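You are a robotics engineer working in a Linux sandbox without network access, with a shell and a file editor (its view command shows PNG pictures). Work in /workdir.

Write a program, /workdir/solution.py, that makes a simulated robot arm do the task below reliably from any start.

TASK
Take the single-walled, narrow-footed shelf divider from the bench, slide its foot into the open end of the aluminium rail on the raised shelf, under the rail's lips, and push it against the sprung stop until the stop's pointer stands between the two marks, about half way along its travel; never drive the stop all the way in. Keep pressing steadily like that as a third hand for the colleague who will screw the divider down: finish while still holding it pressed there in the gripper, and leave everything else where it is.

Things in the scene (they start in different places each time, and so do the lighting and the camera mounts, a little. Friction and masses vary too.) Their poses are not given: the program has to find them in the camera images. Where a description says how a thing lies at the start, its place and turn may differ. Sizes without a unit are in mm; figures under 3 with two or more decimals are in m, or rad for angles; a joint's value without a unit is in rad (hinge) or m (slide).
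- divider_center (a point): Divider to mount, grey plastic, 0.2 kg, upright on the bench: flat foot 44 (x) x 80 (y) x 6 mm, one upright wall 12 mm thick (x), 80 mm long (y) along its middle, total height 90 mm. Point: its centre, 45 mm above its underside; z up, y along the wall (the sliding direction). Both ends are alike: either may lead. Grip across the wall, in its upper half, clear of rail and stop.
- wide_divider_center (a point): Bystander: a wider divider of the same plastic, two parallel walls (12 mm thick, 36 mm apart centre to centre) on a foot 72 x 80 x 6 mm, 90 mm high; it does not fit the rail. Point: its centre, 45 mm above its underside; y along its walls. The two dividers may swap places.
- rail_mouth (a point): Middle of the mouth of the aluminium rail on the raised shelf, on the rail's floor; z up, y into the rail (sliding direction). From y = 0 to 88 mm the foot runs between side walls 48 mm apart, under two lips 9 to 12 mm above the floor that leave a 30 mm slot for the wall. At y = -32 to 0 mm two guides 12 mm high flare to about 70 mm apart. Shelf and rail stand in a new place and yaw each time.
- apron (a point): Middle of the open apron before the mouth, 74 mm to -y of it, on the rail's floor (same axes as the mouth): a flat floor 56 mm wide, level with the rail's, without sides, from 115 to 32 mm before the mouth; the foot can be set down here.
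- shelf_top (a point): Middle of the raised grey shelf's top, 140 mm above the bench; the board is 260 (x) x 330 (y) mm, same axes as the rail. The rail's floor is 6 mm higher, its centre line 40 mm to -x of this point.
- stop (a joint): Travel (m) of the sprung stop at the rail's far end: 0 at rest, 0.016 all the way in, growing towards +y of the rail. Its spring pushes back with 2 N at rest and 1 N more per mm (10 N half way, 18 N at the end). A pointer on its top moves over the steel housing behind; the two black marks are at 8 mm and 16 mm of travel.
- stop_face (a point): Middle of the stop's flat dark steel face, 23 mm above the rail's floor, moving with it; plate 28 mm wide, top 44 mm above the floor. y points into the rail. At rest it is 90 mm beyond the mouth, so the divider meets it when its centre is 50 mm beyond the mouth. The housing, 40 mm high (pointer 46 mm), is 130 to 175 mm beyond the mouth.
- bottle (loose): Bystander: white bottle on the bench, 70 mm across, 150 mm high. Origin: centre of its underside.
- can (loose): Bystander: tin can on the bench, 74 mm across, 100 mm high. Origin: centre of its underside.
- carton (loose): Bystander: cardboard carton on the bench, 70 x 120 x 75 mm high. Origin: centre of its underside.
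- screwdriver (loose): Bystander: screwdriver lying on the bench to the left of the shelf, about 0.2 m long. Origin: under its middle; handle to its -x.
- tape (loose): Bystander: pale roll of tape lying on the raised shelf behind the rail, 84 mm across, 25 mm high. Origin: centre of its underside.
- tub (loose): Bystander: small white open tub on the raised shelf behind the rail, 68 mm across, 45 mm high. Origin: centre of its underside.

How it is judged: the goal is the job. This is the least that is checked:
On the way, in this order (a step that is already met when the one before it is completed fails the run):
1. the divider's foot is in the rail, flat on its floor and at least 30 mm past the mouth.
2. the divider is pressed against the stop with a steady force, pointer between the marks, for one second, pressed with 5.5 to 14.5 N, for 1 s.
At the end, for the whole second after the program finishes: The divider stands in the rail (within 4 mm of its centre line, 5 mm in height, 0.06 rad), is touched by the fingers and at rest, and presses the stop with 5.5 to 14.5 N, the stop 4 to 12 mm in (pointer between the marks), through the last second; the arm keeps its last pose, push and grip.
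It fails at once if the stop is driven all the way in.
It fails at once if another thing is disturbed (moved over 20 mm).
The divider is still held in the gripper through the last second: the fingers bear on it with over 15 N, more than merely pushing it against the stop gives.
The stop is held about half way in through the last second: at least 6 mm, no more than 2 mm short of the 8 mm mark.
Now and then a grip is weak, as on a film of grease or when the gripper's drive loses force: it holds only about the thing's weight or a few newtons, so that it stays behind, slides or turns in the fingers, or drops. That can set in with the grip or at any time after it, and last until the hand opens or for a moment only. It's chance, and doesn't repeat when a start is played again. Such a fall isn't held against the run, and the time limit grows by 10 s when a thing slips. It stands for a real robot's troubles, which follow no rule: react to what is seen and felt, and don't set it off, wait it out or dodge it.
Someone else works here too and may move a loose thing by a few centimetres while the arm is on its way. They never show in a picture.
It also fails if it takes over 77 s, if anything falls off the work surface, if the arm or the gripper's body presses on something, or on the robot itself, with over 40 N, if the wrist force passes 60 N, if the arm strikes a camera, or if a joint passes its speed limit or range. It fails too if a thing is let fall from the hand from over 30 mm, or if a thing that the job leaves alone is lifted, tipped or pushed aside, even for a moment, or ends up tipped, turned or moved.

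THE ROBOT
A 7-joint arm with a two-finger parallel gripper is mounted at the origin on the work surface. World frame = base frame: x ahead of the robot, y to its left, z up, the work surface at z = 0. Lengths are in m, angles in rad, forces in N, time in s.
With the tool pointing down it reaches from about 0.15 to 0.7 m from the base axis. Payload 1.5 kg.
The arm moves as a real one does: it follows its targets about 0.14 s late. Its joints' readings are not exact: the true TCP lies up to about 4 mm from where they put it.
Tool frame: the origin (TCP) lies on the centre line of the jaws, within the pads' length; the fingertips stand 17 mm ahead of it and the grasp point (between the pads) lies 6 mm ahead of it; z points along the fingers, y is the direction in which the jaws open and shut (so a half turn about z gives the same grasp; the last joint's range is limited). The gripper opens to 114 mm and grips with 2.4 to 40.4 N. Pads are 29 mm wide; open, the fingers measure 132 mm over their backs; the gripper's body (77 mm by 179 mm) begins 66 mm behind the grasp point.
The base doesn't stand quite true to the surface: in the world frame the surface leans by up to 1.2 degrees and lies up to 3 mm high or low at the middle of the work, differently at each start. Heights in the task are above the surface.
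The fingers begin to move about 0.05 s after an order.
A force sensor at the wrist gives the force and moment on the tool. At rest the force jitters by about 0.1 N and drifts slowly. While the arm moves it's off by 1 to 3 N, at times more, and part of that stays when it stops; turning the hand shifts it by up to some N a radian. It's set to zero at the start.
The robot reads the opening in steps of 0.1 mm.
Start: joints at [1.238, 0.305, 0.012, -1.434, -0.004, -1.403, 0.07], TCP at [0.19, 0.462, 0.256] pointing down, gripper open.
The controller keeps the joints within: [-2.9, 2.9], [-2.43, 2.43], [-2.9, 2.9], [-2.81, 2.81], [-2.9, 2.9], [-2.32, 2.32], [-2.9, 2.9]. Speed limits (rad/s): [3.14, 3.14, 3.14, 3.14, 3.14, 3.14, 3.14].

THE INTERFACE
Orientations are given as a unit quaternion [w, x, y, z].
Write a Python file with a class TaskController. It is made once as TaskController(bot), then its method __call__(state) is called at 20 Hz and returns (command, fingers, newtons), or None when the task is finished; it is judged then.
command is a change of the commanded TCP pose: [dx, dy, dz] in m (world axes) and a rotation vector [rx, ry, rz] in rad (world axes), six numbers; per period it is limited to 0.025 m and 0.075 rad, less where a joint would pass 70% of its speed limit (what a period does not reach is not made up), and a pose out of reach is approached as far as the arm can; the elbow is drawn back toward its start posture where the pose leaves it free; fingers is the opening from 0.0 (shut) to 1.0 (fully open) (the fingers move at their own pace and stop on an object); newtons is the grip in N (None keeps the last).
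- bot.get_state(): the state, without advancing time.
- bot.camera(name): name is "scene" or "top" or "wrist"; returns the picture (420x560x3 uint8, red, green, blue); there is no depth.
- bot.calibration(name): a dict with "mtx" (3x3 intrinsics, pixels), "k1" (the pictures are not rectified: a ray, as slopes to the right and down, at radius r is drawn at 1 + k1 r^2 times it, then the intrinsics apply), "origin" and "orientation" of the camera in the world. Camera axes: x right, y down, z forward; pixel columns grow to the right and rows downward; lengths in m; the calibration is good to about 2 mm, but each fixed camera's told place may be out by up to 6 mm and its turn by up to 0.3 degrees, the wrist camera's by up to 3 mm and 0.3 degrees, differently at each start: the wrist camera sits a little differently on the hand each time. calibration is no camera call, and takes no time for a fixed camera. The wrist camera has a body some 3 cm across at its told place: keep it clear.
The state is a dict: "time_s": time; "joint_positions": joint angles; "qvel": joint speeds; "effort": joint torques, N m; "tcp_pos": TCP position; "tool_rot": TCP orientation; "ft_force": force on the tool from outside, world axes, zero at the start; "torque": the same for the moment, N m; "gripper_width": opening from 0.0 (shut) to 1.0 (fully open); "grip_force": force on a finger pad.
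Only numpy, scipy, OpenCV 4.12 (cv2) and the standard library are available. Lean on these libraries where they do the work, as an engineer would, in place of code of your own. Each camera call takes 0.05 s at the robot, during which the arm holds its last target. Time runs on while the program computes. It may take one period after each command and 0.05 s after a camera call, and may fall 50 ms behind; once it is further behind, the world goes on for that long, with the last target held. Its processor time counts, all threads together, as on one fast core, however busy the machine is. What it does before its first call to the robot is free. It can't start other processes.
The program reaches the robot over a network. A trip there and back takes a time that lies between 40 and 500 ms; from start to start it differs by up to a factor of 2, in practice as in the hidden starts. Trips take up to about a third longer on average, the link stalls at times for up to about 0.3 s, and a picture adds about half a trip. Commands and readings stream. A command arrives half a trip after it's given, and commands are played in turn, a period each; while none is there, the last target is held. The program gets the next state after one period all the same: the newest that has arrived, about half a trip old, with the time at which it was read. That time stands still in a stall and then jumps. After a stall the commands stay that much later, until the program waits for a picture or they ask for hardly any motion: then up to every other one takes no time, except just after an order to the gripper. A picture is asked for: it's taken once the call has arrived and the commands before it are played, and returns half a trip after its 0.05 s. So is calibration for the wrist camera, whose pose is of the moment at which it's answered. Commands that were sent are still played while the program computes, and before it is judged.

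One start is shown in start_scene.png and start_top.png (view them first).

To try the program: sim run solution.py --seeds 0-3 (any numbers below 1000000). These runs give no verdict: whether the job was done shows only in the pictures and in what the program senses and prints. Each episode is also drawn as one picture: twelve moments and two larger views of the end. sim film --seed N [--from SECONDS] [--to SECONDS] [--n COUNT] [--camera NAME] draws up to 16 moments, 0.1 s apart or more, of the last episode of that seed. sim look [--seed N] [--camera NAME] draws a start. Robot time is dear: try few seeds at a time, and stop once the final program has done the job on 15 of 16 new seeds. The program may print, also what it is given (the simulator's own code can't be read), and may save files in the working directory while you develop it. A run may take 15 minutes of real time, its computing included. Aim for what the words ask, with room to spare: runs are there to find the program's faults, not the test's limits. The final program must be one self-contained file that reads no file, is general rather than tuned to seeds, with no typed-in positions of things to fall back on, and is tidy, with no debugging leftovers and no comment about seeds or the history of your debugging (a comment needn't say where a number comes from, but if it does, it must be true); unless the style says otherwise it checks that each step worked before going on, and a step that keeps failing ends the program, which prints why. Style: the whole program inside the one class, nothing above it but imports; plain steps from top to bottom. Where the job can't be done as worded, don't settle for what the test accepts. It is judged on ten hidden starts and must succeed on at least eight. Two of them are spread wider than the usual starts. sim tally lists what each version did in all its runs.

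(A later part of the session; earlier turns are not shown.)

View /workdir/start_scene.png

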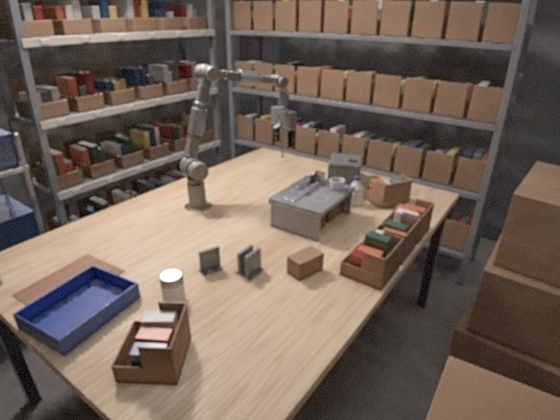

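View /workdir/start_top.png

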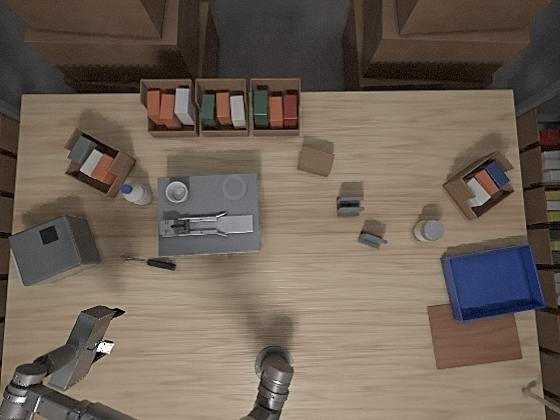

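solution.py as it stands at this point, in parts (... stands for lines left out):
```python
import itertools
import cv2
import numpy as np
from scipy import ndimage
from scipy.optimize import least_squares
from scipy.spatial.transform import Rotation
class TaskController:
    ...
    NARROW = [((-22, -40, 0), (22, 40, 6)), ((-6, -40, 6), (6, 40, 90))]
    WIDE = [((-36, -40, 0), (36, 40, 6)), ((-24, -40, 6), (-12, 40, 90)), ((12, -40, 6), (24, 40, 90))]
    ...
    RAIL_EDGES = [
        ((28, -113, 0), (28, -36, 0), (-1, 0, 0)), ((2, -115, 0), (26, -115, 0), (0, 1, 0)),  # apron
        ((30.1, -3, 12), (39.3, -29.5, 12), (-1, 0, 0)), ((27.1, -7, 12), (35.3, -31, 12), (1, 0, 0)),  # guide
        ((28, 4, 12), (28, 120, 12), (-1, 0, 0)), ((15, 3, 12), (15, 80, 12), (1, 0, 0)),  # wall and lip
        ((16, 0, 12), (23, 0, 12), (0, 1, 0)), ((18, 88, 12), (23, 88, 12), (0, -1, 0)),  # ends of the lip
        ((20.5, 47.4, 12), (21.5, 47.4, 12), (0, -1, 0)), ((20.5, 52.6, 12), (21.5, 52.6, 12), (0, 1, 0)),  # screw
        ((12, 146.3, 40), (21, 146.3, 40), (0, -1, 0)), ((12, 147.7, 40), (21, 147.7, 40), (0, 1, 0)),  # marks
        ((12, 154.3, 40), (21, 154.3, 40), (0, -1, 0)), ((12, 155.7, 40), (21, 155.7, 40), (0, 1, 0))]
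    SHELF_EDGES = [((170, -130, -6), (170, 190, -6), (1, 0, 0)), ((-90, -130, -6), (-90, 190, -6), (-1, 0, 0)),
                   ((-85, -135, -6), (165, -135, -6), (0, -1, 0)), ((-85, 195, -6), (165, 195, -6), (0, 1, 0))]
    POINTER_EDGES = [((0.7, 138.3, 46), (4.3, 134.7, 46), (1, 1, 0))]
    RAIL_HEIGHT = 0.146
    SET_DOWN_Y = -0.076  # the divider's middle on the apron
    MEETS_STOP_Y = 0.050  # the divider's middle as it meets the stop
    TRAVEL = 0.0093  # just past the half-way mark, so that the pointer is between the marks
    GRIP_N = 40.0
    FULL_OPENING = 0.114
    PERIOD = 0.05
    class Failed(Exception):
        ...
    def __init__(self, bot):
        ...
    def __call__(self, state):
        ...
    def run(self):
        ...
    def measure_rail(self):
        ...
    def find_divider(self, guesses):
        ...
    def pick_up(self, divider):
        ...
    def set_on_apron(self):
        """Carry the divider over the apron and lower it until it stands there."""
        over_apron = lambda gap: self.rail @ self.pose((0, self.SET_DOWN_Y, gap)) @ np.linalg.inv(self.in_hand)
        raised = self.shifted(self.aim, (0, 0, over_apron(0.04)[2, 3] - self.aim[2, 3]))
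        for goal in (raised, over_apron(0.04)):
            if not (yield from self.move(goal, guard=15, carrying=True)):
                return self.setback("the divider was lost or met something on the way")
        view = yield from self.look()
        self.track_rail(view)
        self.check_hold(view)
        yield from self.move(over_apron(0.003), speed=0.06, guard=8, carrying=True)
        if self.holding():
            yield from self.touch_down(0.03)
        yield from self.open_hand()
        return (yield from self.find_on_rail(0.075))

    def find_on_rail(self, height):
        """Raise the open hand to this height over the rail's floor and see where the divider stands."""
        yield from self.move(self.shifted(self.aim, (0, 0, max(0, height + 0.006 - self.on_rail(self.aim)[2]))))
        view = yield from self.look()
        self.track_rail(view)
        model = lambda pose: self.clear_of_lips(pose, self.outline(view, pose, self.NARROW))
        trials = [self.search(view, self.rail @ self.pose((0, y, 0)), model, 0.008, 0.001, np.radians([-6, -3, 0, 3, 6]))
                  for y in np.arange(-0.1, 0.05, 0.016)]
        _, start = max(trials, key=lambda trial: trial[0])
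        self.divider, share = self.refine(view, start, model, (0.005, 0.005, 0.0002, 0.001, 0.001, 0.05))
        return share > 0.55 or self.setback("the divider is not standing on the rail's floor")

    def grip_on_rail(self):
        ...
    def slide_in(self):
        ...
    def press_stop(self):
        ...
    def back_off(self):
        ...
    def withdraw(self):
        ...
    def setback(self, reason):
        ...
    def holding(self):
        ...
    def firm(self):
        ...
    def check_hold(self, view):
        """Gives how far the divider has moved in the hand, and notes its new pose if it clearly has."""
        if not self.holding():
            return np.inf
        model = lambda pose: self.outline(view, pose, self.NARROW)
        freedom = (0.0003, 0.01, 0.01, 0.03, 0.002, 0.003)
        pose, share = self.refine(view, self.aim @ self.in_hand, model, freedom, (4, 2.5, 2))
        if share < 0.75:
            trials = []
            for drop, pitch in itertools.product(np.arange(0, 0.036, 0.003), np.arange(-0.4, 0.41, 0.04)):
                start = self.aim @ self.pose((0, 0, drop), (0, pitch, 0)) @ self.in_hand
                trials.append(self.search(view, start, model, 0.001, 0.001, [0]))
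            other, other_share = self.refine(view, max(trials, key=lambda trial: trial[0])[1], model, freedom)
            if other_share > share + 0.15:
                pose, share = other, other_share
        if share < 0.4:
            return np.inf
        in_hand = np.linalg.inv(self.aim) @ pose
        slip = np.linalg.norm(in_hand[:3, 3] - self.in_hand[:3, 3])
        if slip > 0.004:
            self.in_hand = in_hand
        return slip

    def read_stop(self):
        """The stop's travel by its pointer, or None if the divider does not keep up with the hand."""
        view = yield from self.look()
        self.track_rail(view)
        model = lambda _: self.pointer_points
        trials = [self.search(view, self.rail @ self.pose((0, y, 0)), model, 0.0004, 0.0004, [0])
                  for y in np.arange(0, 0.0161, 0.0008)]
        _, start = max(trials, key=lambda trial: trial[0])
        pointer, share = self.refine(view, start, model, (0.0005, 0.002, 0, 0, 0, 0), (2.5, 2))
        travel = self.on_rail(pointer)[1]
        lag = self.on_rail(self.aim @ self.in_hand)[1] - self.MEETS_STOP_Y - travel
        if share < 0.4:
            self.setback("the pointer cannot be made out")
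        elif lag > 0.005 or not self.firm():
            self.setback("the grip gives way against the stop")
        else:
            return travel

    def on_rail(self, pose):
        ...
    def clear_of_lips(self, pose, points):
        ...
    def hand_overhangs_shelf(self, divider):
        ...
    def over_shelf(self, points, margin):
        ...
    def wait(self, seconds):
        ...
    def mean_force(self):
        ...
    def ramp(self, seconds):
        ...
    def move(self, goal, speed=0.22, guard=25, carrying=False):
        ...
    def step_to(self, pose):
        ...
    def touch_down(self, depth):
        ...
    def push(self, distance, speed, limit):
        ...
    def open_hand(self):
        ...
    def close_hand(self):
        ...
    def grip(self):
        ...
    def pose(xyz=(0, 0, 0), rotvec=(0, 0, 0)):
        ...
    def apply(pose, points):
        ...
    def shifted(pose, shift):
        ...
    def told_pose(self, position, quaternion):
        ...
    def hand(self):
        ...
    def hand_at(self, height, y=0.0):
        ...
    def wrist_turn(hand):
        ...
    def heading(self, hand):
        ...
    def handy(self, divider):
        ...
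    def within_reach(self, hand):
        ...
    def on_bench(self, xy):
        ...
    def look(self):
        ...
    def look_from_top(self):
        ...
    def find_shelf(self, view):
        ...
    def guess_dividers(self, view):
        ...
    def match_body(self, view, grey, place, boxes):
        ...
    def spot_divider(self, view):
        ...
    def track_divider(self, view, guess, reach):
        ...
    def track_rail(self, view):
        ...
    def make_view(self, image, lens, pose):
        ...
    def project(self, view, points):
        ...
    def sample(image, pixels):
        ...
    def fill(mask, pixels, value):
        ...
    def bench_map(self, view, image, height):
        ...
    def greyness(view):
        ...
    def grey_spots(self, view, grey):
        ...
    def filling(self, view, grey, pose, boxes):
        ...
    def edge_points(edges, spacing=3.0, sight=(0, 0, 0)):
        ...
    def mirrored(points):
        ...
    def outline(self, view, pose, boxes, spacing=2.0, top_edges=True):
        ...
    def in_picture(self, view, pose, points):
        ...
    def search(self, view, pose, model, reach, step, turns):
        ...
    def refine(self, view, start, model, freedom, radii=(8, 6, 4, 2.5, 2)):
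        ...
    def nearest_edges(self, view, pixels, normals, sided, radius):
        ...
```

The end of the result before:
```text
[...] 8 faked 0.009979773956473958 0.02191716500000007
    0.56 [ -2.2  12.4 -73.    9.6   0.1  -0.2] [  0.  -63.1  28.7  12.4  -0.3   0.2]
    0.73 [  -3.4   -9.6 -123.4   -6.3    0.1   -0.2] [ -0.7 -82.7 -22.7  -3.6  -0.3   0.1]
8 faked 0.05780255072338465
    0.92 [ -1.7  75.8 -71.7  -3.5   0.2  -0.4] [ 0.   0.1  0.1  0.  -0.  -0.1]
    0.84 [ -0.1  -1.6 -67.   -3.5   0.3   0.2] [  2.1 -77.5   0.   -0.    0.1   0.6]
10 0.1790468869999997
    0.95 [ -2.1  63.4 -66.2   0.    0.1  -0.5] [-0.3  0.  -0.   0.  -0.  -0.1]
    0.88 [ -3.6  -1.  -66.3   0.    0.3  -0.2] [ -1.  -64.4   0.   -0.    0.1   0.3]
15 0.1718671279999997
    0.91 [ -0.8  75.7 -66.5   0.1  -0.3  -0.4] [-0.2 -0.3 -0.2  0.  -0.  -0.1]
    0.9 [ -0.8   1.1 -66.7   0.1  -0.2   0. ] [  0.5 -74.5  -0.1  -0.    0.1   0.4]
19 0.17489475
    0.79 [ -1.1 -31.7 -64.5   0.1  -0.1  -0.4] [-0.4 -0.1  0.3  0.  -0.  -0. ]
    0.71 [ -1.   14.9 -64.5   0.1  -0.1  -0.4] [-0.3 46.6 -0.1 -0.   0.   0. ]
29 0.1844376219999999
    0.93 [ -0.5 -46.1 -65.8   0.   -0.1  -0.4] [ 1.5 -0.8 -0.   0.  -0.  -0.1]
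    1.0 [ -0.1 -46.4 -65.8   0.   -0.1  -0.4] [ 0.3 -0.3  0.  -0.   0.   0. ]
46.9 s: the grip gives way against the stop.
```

```bash
cd /workdir; python3 - <<'E'
s=open('solution.py').read()
def rep(a,b):
    global s
    assert s.count(a)==1,a
    s=s.replace(a,b)
rep("""            other, other_share = self.refine(view, max(trials, key=lambda trial: trial[0])[1], model, freedom)
""","""            _, start = max(trials, key=lambda trial: trial[0])
            other, other_share = self.refine(view, start, model, freedom, (4, 2.5, 2))
""")
rep("(0.0003, 0.01, 0.01, 0.03, 0.002, 0.003)","(0.0003, 0.004, 0.004, 0.02, 0.002, 0.003)")
rep("self.touch_down(0.03)","self.touch_down(0.045)")
open('solution.py','w').write(s)
E
cat > force.py <<'E'
    once=False
    def press_stop(s):
        r=yield from super().press_stop()
        if r and not s.once: s.once=True; return s.setback('FORCED')
        return r
E
cat solution.py devtail.py force.py > dev.py; rm d/r_*; sim run dev.py --seeds 34;  sim run dev.py --seeds 11; cat d/r_*.txt
```

```text
seed 34: ran (60.28 s, 1.52 s of it while the program computed)
  peaks (forces smoothed over 0.04 s; joint_speed as a share of its limit): {'wrist_N': 12.98, 'joint_speed': 0.44}
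  printed:
    log 419_211
    Holding the stop 8.7 mm in; the wrist feels 12.5 N.
    43.1 s: FORCED.
    Holding the stop 8.3 mm in; the wrist feels 11.7 N.
seed 34 drawn, picture: /workdir/pics/film_7_34.png
1 run
seed 11: ran (68.04 s, 2.22 s of it while the program computed)
  peaks (forces smoothed over 0.04 s; joint_speed as a share of its limit): {'wrist_N': 12.08, 'joint_speed': 0.35}
  printed:
    log 494_000
    Holding the stop 8.4 mm in; the wrist feels 11.2 N.
    40.1 s: FORCED.
    47.7 s: the grip gives way against the stop.
    53.2 s: the fingers have no firm hold on the wall.
    Holding the stop 8.8 mm in; the wrist feels 11.3 N.
seed 11 drawn, picture: /workdir/pics/film_8_11.png
1 run
 3.02 look 1 [418.8 247.4 376.1 179.8  -0.4  94.9] err [2.2 0.5 4.1] F [ 0.4 -0.5 -0.4] w 114.0 g 0.0 q7 -1.07 qv 0.023
 3.02      measure_rail 0.91 world [417.  212.9 144.3  -0.6   0.1   5.5] 
 7.60 look 2 [ 368.4 -317.4  241.1  179.9   -0.    -5.3] err [ 1.4 -1.4  0.1] F [ 0.4  0.4 -0.3] w 60.1 g 0.0 q7 -0.64 qv 0.010
 7.60      spot_divider 0.89 onrail [-102.8 -510.2 -156.3    0.5   -0.7   82. ] 
 7.60      spot_divider 0.68 onrail [ -99.8 -496.3 -152.8    0.3    1.3   81.5] 
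 7.60      spot_divider 0.54 onrail [ -47.6 -736.5 -145.3   -0.     0.    59.3] 
 7.60      spot_divider 0.35 onrail [ -47.3 -713.  -147.1   -0.1    0.    68.6] 
 9.35 look 3 [ 364.2 -306.6  121.5 -179.9    0.5   -2.5] err [ 0.1 -0.   0. ] F [ 0.2  0.5 -0.4] w 46.0 g 0.0 q7 -0.66 qv 0.031
 9.35      track_divider 0.89 onrail [-102.7 -510.  -156.3    0.6   -0.6   82.5] 
11.65 look 4 [ 363.7 -306.    64.9  180.     0.8   -2.1] err [-0.1  0.1 -0.6] F [ 0.   0.2 -0.4] w 46.0 g 0.0 q7 -0.63 qv 0.014
11.65      track_divider 0.81 onrail [-101.7 -510.4 -153.4   -0.8    0.5  -97.1] 
12.78 look 5 [ 363.9 -306.    65.1  180.     0.7   -2.1] err [ 0.1 -0.   0.2] F [ 0.1  0.3 -2.4] w 11.8 g 40.0 q7 -0.62 qv 0.010
12.78      grip 0.83 onrail [-101.4 -509.5 -153.2   -0.7    0.3  -97.2] 
13.86 look 6 [ 363.5 -305.8   80.2 -180.     0.8   -2.1] err [-0.4  0.2  0.1] F [ 0.4  0.5 -2.4] w 11.8 g 40.0 q7 -0.62 qv 0.008
13.86      check_hold 0.80 onrail [-102.4 -509.3 -138.4   -1.     0.4  -97.3] [ -0.5   0.6 -68.8  -0.3  -0.2   0.3]
19.36 look 7 [ 425.6  137.6  253.8 -179.6    0.4   95.2] err [0.2 0.3 0.2] F [ 0.2 -0.1 -2.3] w 11.8 g 40.0 q7 -1.23 qv 0.033
19.36      track_rail 0.89 world [415.4 212.9 144.9  -0.6   0.1   5.3] 
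19.36      check_hold 0.94 onrail [  2.2 -76.3  39.3  -0.1  -0.    0.3] [ -0.4   0.6 -68.8  -0.2  -0.3   0.4]
22.89 look 8 [ 423.6  136.3  226.6 -179.6    0.5   94.9] err [ 0.1 -0.6 -0.1] F [ 0.4 -0.2 -0.6] w 36.1 g 0.0 q7 -1.26 qv 0.016
22.89      track_rail 0.84 world [415.4 213.  144.4  -0.6   0.1   5.3] 
22.89      find_on_rail 0.77 world [422.5 137.  144.8  -0.6   0.2   5.3] 
24.17 look 9 [ 423.5  137.7  211.  -179.8    0.6   95.3] err [-0.  -0.   0.2] F [ 0.3 -0.1 -0.5] w 36.1 g 0.0 q7 -1.26 qv 0.012
24.17      track_rail 0.85 world [415.3 213.  144.   -0.6   0.1   5.2] 
25.34 look 10 [ 423.3  137.6  210.5 -179.8    0.6   95.2] err [-0.2 -0.1 -0.5] F [ 0.6 -0.3  0.8] w 11.8 g 40.0 q7 -1.26 qv 0.008
25.34      grip 0.97 onrail [ -0.  -76.5  -0.8   0.   -0.1   0.1] 
27.32 look 11 [ 421.4  164.6  210.7 -179.9    0.5   95.2] err [0.5 0.6 0.9] F [ 0.3 -0.9  2.6] w 11.8 g 40.0 q7 -1.21 qv 0.010
27.32      track_rail 0.97 world [415.8 213.  144.8  -0.5   0.1   5.2] 
30.96 look 12 [ 412.5  257.7  211.2 -179.9    0.5   95.1] err [-0.3  0.1 -0.8] F [ 1.2 -1.   2.2] w 11.8 g 40.0 q7 -1.02 qv 0.006
30.96      track_rail 0.92 world [417.4 212.9 146.1  -0.5   0.1   5.2] 
33.58 look 13 [ 412.   266.1  211.6 -179.8    1.    94.9] err [ 0.8 -5.4  0.5] F [ 1.4 -6.9  2.1] w 11.8 g 40.0 q7 -1.00 qv 0.004
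33.58      track_rail 0.89 world [417.7 212.6 146.3  -0.5   0.1   5.3] 
33.58      read_stop 1.00 onrail [-0.1  3.2 -0.  -0.   0.   0. ] 
35.37 look 14 [ 412.   267.8  211.7 -179.7    1.3   94.8] err [ 0.3 -2.3  0.2] F [ 1.1 -8.6  3.2] w 11.8 g 40.0 q7 -1.00 qv 0.002
35.37      track_rail 0.93 world [417.7 212.6 146.1  -0.5   0.1   5.3] 
35.37      read_stop 1.00 onrail [-0.1  4.9 -0.   0.   0.  -0. ] 
37.15 look 15 [ 411.9  269.5  211.9 -179.7    1.5   94.7] err [ 0.3 -2.3 -0.1] F [  1.1 -10.3   3.4] w 11.8 g 40.0 q7 -0.99 qv 0.002
37.15      track_rail 0.90 world [417.8 212.6 146.3  -0.5   0.1   5.3] 
37.15      read_stop 1.00 onrail [-0.1  6.3  0.  -0.   0.   0. ] 
38.88 look 16 [ 411.9  270.8  212.1 -179.6    1.7   94.7] err [ 0.3 -1.7 -0.2] F [  1.  -11.4   3.3] w 11.8 g 40.0 q7 -0.99 qv 0.002
38.88      track_rail 0.90 world [417.9 212.6 146.3  -0.5   0.1   5.3] 
38.88      read_stop 1.00 onrail [-0.1  7.5 -0.   0.   0.   0. ] 
40.47 look 17 [ 411.9  271.6  212.2 -179.6    1.8   94.7] err [ 0.1 -1.  -0.1] F [  0.9 -12.2   3.3] w 11.8 g 40.0 q7 -0.98 qv 0.001
40.47      track_rail 0.90 world [417.9 212.6 146.2  -0.5   0.1   5.3] 
40.47      read_stop 1.00 onrail [-0.1  8.2 -0.   0.   0.  -0. ] 
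42.00 look 18 [ 411.8  272.   212.2 -179.6    1.8   94.7] err [ 0.1 -0.6 -0.1] F [  1.  -12.7   3.2] w 11.8 g 40.0 q7 -0.98 qv 0.001
42.00      track_rail 0.90 world [417.8 212.6 146.2  -0.5   0.1   5.3] 
42.00      read_stop 1.00 onrail [-0.1  8.7  0.  -0.   0.   0. ] 
42.53 look 19 [ 411.8  272.   212.2 -179.6    1.8   94.7] err [ 0. -0. -0.] F [  0.9 -12.7   3.3] w 11.8 g 40.0 q7 -0.98 qv 0.001
42.53      track_rail 0.90 world [417.9 212.6 146.2  -0.5   0.1   5.3] 
42.53      read_stop 1.00 onrail [-0.1  8.7  0.   0.   0.   0. ] 
43.06 look 20 [ 411.8  272.   212.2 -179.6    1.8   94.7] err [-0.  0.  0.] F [  1.  -12.7   3.1] w 11.8 g 40.0 q7 -0.98 qv 0.001
43.06      track_rail 0.89 world [417.9 212.6 146.3  -0.5   0.1   5.3] 
43.06      read_stop 1.00 onrail [-0.1  8.7  0.   0.   0.  -0. ] 
43.06 SETBACK FORCED
45.69 look 21 [ 411.6  266.9  263.9 -179.8    0.6   95. ] err [-1.9 12.8 -0. ] F [ 0.2 -0.1 -0.5] w 36.1 g 0.0 q7 -1.01 qv 0.002
45.69      track_rail 0.92 world [417.8 212.5 146.3  -0.5   0.1   5.3] 
45.69      find_on_rail 0.64 world [413.6 253.1 145.9  -0.5   0.1   5.5] 
47.49 look 22 [ 414.8  253.8  212.1 -179.9    0.5   95.5] err [0.1 0.  0.2] F [ 0.2 -0.1 -0.4] w 36.1 g 0.0 q7 -1.05 qv 0.002
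47.49      track_rail 0.78 world [417.4 212.5 145.9  -0.5   0.1   5.2] 
48.66 look 23 [ 414.5  253.4  212.1 -179.8    0.5   95.4] err [-0.3 -0.4 -0.1] F [ 0.1 -0.2  0.4] w 11.8 g 40.0 q7 -1.05 qv 0.002
48.66      grip 0.65 onrail [ 0.  40.9  0.3 -0.   0.1  0.4] 
49.69 look 24 [ 414.8  253.7  212.  -179.8    0.6   95.3] err [ 0.6 -2.8 -0. ] F [-1.  -1.4  5.6] w 11.8 g 40.0 q7 -1.04 qv 0.001
49.69      track_rail 0.90 world [417.4 213.  146.1  -0.5   0.1   5.3] 
52.62 look 25 [ 414.5  267.5  212.7 -179.8    1.2   95.2] err [ 1.3 -3.9 -0. ] F [-0.4 -8.2  1.5] w 11.8 g 40.0 q7 -1.01 qv 0.001
52.62      track_rail 0.90 world [417.7 212.6 146.2  -0.5   0.1   5.3] 
52.62      read_stop 1.00 onrail [-0.   5.1 -0.   0.   0.  -0. ] 
54.41 look 26 [ 414.4  269.1  212.8 -179.8    1.4   95.2] err [ 0.3 -2.3  0.2] F [ -0.7 -10.1   2.7] w 11.8 g 40.0 q7 -1.00 qv 0.001
54.41      track_rail 0.89 world [417.8 212.6 146.2  -0.5   0.1   5.3] 
54.41      read_stop 1.00 onrail [-0.1  6.6  0.  -0.   0.  -0. ] 
56.08 look 27 [ 414.3  270.3  213.  -179.8    1.6   95.1] err [ 0.2 -1.5  0.1] F [ -1.  -11.4   3.5] w 11.8 g 40.0 q7 -1.00 qv 0.001
56.08      track_rail 0.88 world [417.8 212.6 146.3  -0.5   0.1   5.3] 
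56.08      read_stop 1.00 onrail [-0.1  7.7 -0.  -0.   0.   0. ] 
57.77 look 28 [ 414.2  271.1  213.1 -179.7    1.7   95.1] err [ 0.1 -0.9 -0.1] F [ -1.  -12.1   3.4] w 11.8 g 40.0 q7 -0.99 qv 0.001
57.77      track_rail 0.90 world [417.7 212.6 146.2  -0.5   0.2   5.2] 
57.77      read_stop 1.00 onrail [-0.1  8.4 -0.   0.   0.   0. ] 
58.31 look 29 [ 414.2  271.1  213.1 -179.7    1.7   95.1] err [-0.  0. -0.] F [ -1.1 -12.    3.3] w 11.8 g 40.0 q7 -0.99 qv 0.001
58.31      track_rail 0.88 world [417.7 212.6 146.2  -0.5   0.2   5.2] 
58.31      read_stop 1.00 onrail [-0.1  8.4 -0.   0.   0.   0. ] 
58.83 look 30 [ 414.2  271.1  213.1 -179.7    1.7   95.1] err [-0.  0. -0.] F [ -1.1 -12.1   3.4] w 11.8 g 40.0 q7 -0.99 qv 0.001
58.83      track_rail 0.88 world [417.8 212.6 146.2  -0.5   0.2   5.3] 
58.83      read_stop 1.00 onrail [-0.1  8.3 -0.  -0.   0.   0. ] 
 4.97 look 1 [504.   33.5 374.6 179.8  -0.2  76.9] err [ 1.5 -1.6  2.6] F [ 0.4 -0.1  0.2] w 114.0 g 0.0 q7 -1.24 qv 0.035
 4.97      measure_rail 0.91 world [499.5  -1.3 141.9  -0.3  -1.  -12.8] 
 8.80 look 2 [ 393. -219.  241. -180.   -0.   -3.] err [-0. -0. -0.] F [-0.9  0.9  0.2] w 60.1 g 0.0 q7 -0.44 qv 0.010
 8.80      spot_divider 0.78 onrail [ -56.8 -232.3 -143.5    0.1   -0.1  110.2] 
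 8.80      spot_divider 0.33 onrail [ -55.5 -238.9 -142.    -0.3    0.1  110.1] 
 8.80      spot_divider 0.35 onrail [-114.8  -57.4 -146.2    0.1   -0.    -0. ] 
 8.80      spot_divider 0.31 onrail [-107.7  -51.8 -140.7   -0.1   -0.    89.8] 
10.53 look 3 [ 393.2 -215.5  127.1  179.5   -0.7    7.5] err [-0.1  0.1  0.3] F [-0.7  0.9  0.1] w 46.0 g 0.0 q7 -0.61 qv 0.022
10.53      track_divider 0.80 onrail [ -55.9 -231.8 -144.1    0.1   -0.7  110.1] 
12.36 look 4 [ 395.  -216.7   87.5 -179.9   -0.7    7.3] err [ 0.1 -0.1 -0.6] F [-0.9  0.7  0.4] w 46.0 g 0.0 q7 -0.61 qv 0.011
12.36      track_divider 0.84 onrail [ -55.3 -231.4 -146.3   -0.1    0.3  -69.6] 
13.37 look 5 [ 394.9 -216.4   87.  -179.9   -0.7    7.4] err [-0.1  0.3 -0.6] F [-0.8  1.  -1.7] w 11.8 g 40.0 q7 -0.61 qv 0.010
13.37      grip 0.84 onrail [ -55.2 -231.8 -146.6   -0.1    1.1  -70.6] 
14.43 look 6 [ 394.6 -216.5  102.7 -179.9   -0.7    7.3] err [-0.3 -0.2  0.7] F [-1.   0.8 -1.8] w 11.8 g 40.0 q7 -0.60 qv 0.006
14.43      check_hold 0.58 onrail [ -55.  -232.  -129.3   -0.5    1.2  -70.6] [  0.5   0.8 -89.7  -0.4   0.4  -0.7]
14.43      check_hold 0.70 onrail [ -41.8 -225.3 -123.4    8.8    1.2  -70.7] [ -1.4  15.5 -83.7   8.9   0.5  -0.8]
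18.60 look 7 [479.8 -74.  273.7 178.6   0.3  78.1] err [0.5 0.5 0.2] F [ 0.1 -0.  -1.7] w 11.8 g 40.0 q7 -1.41 qv 0.029
18.60      track_rail 0.89 world [498.   -0.3 140.8  -0.3  -1.  -12.8] 
18.60      check_hold 0.70 onrail [  2.  -75.   43.1  -0.8  -0.1   0.1] [  0.4   1.5 -89.4  -0.9   0.3  -0.8]
18.60      check_hold 0.94 onrail [  2.1 -80.1  43.   -0.9  -0.1   0.1] [  0.4  -3.5 -89.5  -1.    0.3  -0.8]
21.58 look 8 [478.6 -72.1 229.3 178.8  -0.6  77.9] err [-0.6 -0.7 -0.4] F [ 0.2 -0.1  0.1] w 36.1 g 0.0 q7 -1.44 qv 0.012
21.58      track_rail 0.89 world [498.2   0.1 141.3  -0.3  -1.  -12.8] 
21.58      find_on_rail 0.82 world [482.8 -74.9 141.7  -0.4  -1.1 -11.9] 
22.84 look 9 [481.3 -74.3 208.2 178.8   0.4  78.1] err [ 0.6 -0.3  0.5] F [ 0.3 -0.1  0.1] w 36.1 g 0.0 q7 -1.43 qv 0.010
22.84      track_rail 0.94 world [497.8   0.4 140.6  -0.3  -1.  -12.8] 
24.00 look 10 [480.4 -74.  207.8 178.9   0.4  78.1] err [-0.9  0.3 -0.4] F [-0.7  0.5  4.3] w 11.8 g 39.9 q7 -1.43 qv 0.007
24.00      grip 0.59 onrail [ -0.5 -76.3   0.3   0.    0.1  -2.9] 
26.01 look 11 [486.1 -47.  207.8 178.9   0.3  77.2] err [0.9 0.8 0. ] F [-0.  -0.2  1.1] w 11.8 g 39.9 q7 -1.36 qv 0.009
26.01      track_rail 1.00 world [498.1   0.  140.9  -0.3  -1.  -12.8] 
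29.62 look 12 [506.3  41.7 207.4 178.8   0.5  77.1] err [ 0.  -1.8  0.4] F [-0.2 -1.6  4. ] w 11.8 g 39.9 q7 -1.18 qv 0.005
29.62      track_rail 0.91 world [499.2  -0.7 141.4  -0.3  -1.  -12.7] 
32.38 look 13 [508.3  52.8 207.5 179.    0.8  76.9] err [-1.5 -4.2 -0.5] F [-2.4 -6.5  3.9] w 11.8 g 39.9 q7 -1.15 qv 0.003
32.38      track_rail 0.89 world [499.4  -0.6 141.8  -0.4  -1.  -12.6] 
32.38      read_stop 1.00 onrail [ 0.1  3.8 -0.  -0.   0.   0. ] 
34.13 look 14 [508.7  54.5 207.7 179.1   1.   76.8] err [-0.5 -2.2 -0.1] F [-3.1 -8.   4. ] w 11.8 g 39.9 q7 -1.15 qv 0.003
34.13      track_rail 0.88 world [499.3  -0.6 141.8  -0.4  -1.  -12.7] 
34.13      read_stop 1.00 onrail [ 0.   5.4 -0.  -0.   0.  -0. ] 
35.89 look 15 [509.1  56.2 207.8 179.1   1.2  76.7] err [-0.5 -2.1 -0.1] F [-3.5 -9.2  4.1] w 11.8 g 39.9 q7 -1.14 qv 0.001
35.89      track_rail 0.88 world [499.4  -0.7 141.8  -0.4  -1.  -12.7] 
35.89      read_stop 1.00 onrail [ 0.1  7.  -0.   0.   0.   0. ] 
37.50 look 16 [509.3  57.2 207.9 179.1   1.4  76.7] err [-0.3 -1.2 -0.1] F [ -3.8 -10.    3.9] w 11.8 g 39.9 q7 -1.14 qv 0.001
37.50      track_rail 0.87 world [499.3  -0.7 141.9  -0.4  -1.  -12.7] 
37.50      read_stop 1.00 onrail [0.1 8.  0.  0.  0.  0. ] 
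39.06 look 17 [509.4  57.7 208.  179.2   1.4  76.6] err [-0.2 -0.8 -0.1] F [ -4.  -10.5   3.8] w 11.8 g 39.9 q7 -1.13 qv 0.001
39.06      track_rail 0.86 world [499.4  -0.7 141.8  -0.4  -1.  -12.7] 
39.06      read_stop 1.00 onrail [ 0.1  8.4 -0.  -0.   0.  -0. ] 
39.59 look 18 [509.4  57.7 207.9 179.2   1.4  76.6] err [-0.  0. -0.] F [ -4.  -10.5   3.9] w 11.8 g 39.9 q7 -1.13 qv 0.001
39.59      track_rail 0.87 world [499.4  -0.7 142.   -0.4  -1.  -12.7] 
39.59      read_stop 1.00 onrail [ 0.   8.4 -0.   0.   0.  -0. ] 
40.10 look 19 [509.4  57.7 208.  179.2   1.4  76.6] err [-0. -0.  0.] F [ -4.  -10.5   4. ] w 11.8 g 39.9 q7 -1.13 qv 0.001
40.10      track_rail 0.91 world [499.5  -0.7 141.9  -0.4  -1.  -12.6] 
40.10      read_stop 1.00 onrail [ 0.1  8.4 -0.   0.   0.   0. ] 
40.10 SETBACK FORCED
42.77 look 20 [508.1  51.6 260.1 178.9   0.4  77.2] err [ 2.7 11.5  0.6] F [ 0.1 -0.2  0.2] w 36.1 g 0.0 q7 -1.17 qv 0.001
42.77      track_rail 0.82 world [499.5  -0.9 142.3  -0.4  -1.  -12.6] 
42.77      find_on_rail 0.60 world [511.9  50.  142.   -0.4  -1.  -12. ] 
44.49 look 21 [510.7  50.4 208.2 179.    0.4  78. ] err [ 0.2 -0.3  0.3] F [-0.  -0.3  0.3] w 36.1 g 0.0 q7 -1.18 qv 0.002
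44.49      track_rail 0.80 world [499.3  -0.6 141.4  -0.4  -1.  -12.8] 
45.65 look 22 [510.1  50.9 208.2 179.1   0.4  77.9] err [-0.6  0.5 -0. ] F [-0.9 -0.1  2.6] w 11.8 g 40.0 q7 -1.18 qv 0.001
45.65      grip 0.65 onrail [ 2.1 50.9  0.8  0.   0.1  1.9] 
47.71 look 23 [511.8  56.2 208.3 179.1   0.6  78. ] err [ 0.1 -2.  -0.6] F [-1.4 -3.8  1.2] w 11.8 g 40.0 q7 -1.17 qv 0.005
47.71      track_rail 0.85 world [499.3  -0.3 142.1  -0.4  -1.  -12.7] 
47.71      read_stop 1.00 onrail [ 0.1  0.2  0.  -0.   0.   0. ] 
47.71 SETBACK the grip gives way against the stop
50.37 look 24 [508.1  40.5 260.2 179.    0.4  78. ] err [0.3 1.8 0.4] F [ 0.2 -0.1  0.3] w 36.1 g 0.0 q7 -1.21 qv 0.003
50.37      track_rail 0.92 world [499.4  -0.9 142.5  -0.4  -1.  -12.7] 
50.37      find_on_rail 0.65 world [509.9  34.9 142.2  -0.4  -1.  -12.2] 
52.08 look 25 [507.2  35.9 208.4 179.    0.4  77.8] err [ 0.2 -0.1  0.2] F [-0.  -0.   0.1] w 36.1 g 0.0 q7 -1.21 qv 0.001
52.08      track_rail 0.83 world [499.3  -0.7 141.5  -0.4  -1.  -12.6] 
53.23 look 26 [506.9  36.  208.2 179.1   0.4  77.8] err [-0.3  0.  -0.1] F [-0.4  0.3  0.5] w 11.9 g 8.2 q7 -1.21 qv 0.002
53.23 SETBACK the fingers have no firm hold on the wall
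54.59 look 27 [506.9  35.8 208.3 179.    0.5  77.8] err [ 0.  -0.2  0.1] F [-0.1 -0.3  1.5] w 11.8 g 40.0 q7 -1.21 qv 0.000
54.59      grip 0.56 onrail [ 1.6 36.8  0.9 -0.   0.   0.2] 
55.70 look 28 [508.5  41.9 208.2 179.    0.6  77.6] err [ 0.1 -1.  -0.1] F [-0.7 -1.8  4.5] w 11.8 g 40.0 q7 -1.19 qv 0.014
55.70      track_rail 0.94 world [499.6   0.2 141.4  -0.4  -1.  -12.5] 
58.51 look 29 [511.1  54.1 208.4 179.1   0.9  77.7] err [-0.9 -3.6  0. ] F [-2.7 -6.5  2.4] w 11.8 g 40.0 q7 -1.17 qv 0.001
58.51      track_rail 0.89 world [499.3  -0.6 142.   -0.4  -1.  -12.7] 
58.51      read_stop 1.00 onrail [ 0.   4.1  0.  -0.   0.  -0. ] 
60.27 look 30 [511.6  56.  208.6 179.2   1.1  77.6] err [-0.4 -2.   0.2] F [-3.3 -8.2  3. ] w 11.8 g 40.0 q7 -1.16 qv 0.001
60.27      track_rail 0.84 world [499.3  -0.7 142.   -0.4  -1.  -12.7] 
60.27      read_stop 1.00 onrail [ 0.1  5.9  0.   0.   0.  -0. ] 
61.98 look 31 [511.9  57.4 208.7 179.2   1.3  77.6] err [-0.4 -1.9  0.1] F [-3.9 -9.7  3.8] w 11.8 g 40.0 q7 -1.15 qv 0.001
61.98      track_rail 0.88 world [499.5  -0.7 141.9  -0.4  -1.  -12.7] 
61.98      read_stop 1.00 onrail [ 0.1  7.3  0.   0.   0.  -0. ] 
63.58 look 32 [512.2  58.5 208.8 179.2   1.4  77.5] err [-0.2 -1.  -0.1] F [ -4.  -10.2   3.6] w 11.8 g 40.0 q7 -1.15 qv 0.001
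63.58      track_rail 0.91 world [499.5  -0.8 142.1  -0.5  -1.  -12.6] 
63.58      read_stop 1.00 onrail [ 0.1  8.3  0.  -0.   0.   0. ] 
64.08 look 33 [512.2  58.5 208.8 179.2   1.4  77.5] err [-0. -0. -0.] F [ -4.  -10.2   3.7] w 11.8 g 40.0 q7 -1.15 qv 0.001
64.08      track_rail 0.88 world [499.4  -0.8 141.9  -0.5  -1.  -12.7] 
64.08      read_stop 1.00 onrail [ 0.1  8.3  0.  -0.   0.   0. ] 
65.59 look 34 [512.3  59.  208.8 179.2   1.4  77.5] err [-0.1 -0.5 -0.1] F [ -4.2 -10.6   3.5] w 11.8 g 40.0 q7 -1.15 qv 0.001
65.59      track_rail 0.86 world [499.3  -0.8 142.1  -0.5  -1.  -12.7] 
65.59      read_stop 1.00 onrail [ 0.   8.8 -0.   0.   0.  -0. ] 
66.10 look 35 [512.3  59.  208.8 179.2   1.4  77.5] err [-0.  0.  0.] F [ -4.2 -10.7   3.3] w 11.8 g 40.0 q7 -1.15 qv 0.000
66.10      track_rail 0.91 world [499.3  -0.8 142.1  -0.5  -1.  -12.7] 
66.10      read_stop 1.00 onrail [ 0.1  8.8 -0.   0.   0.   0. ] 
66.61 look 36 [512.3  59.  208.8 179.2   1.4  77.5] err [0. 0. 0.] F [ -4.1 -10.6   3.4] w 11.8 g 40.0 q7 -1.15 qv 0.001
66.61      track_rail 0.86 world [499.4  -0.8 142.2  -0.5  -1.  -12.7] 
66.61      read_stop 1.00 onrail [ 0.1  8.8  0.  -0.   0.   0. ]
```

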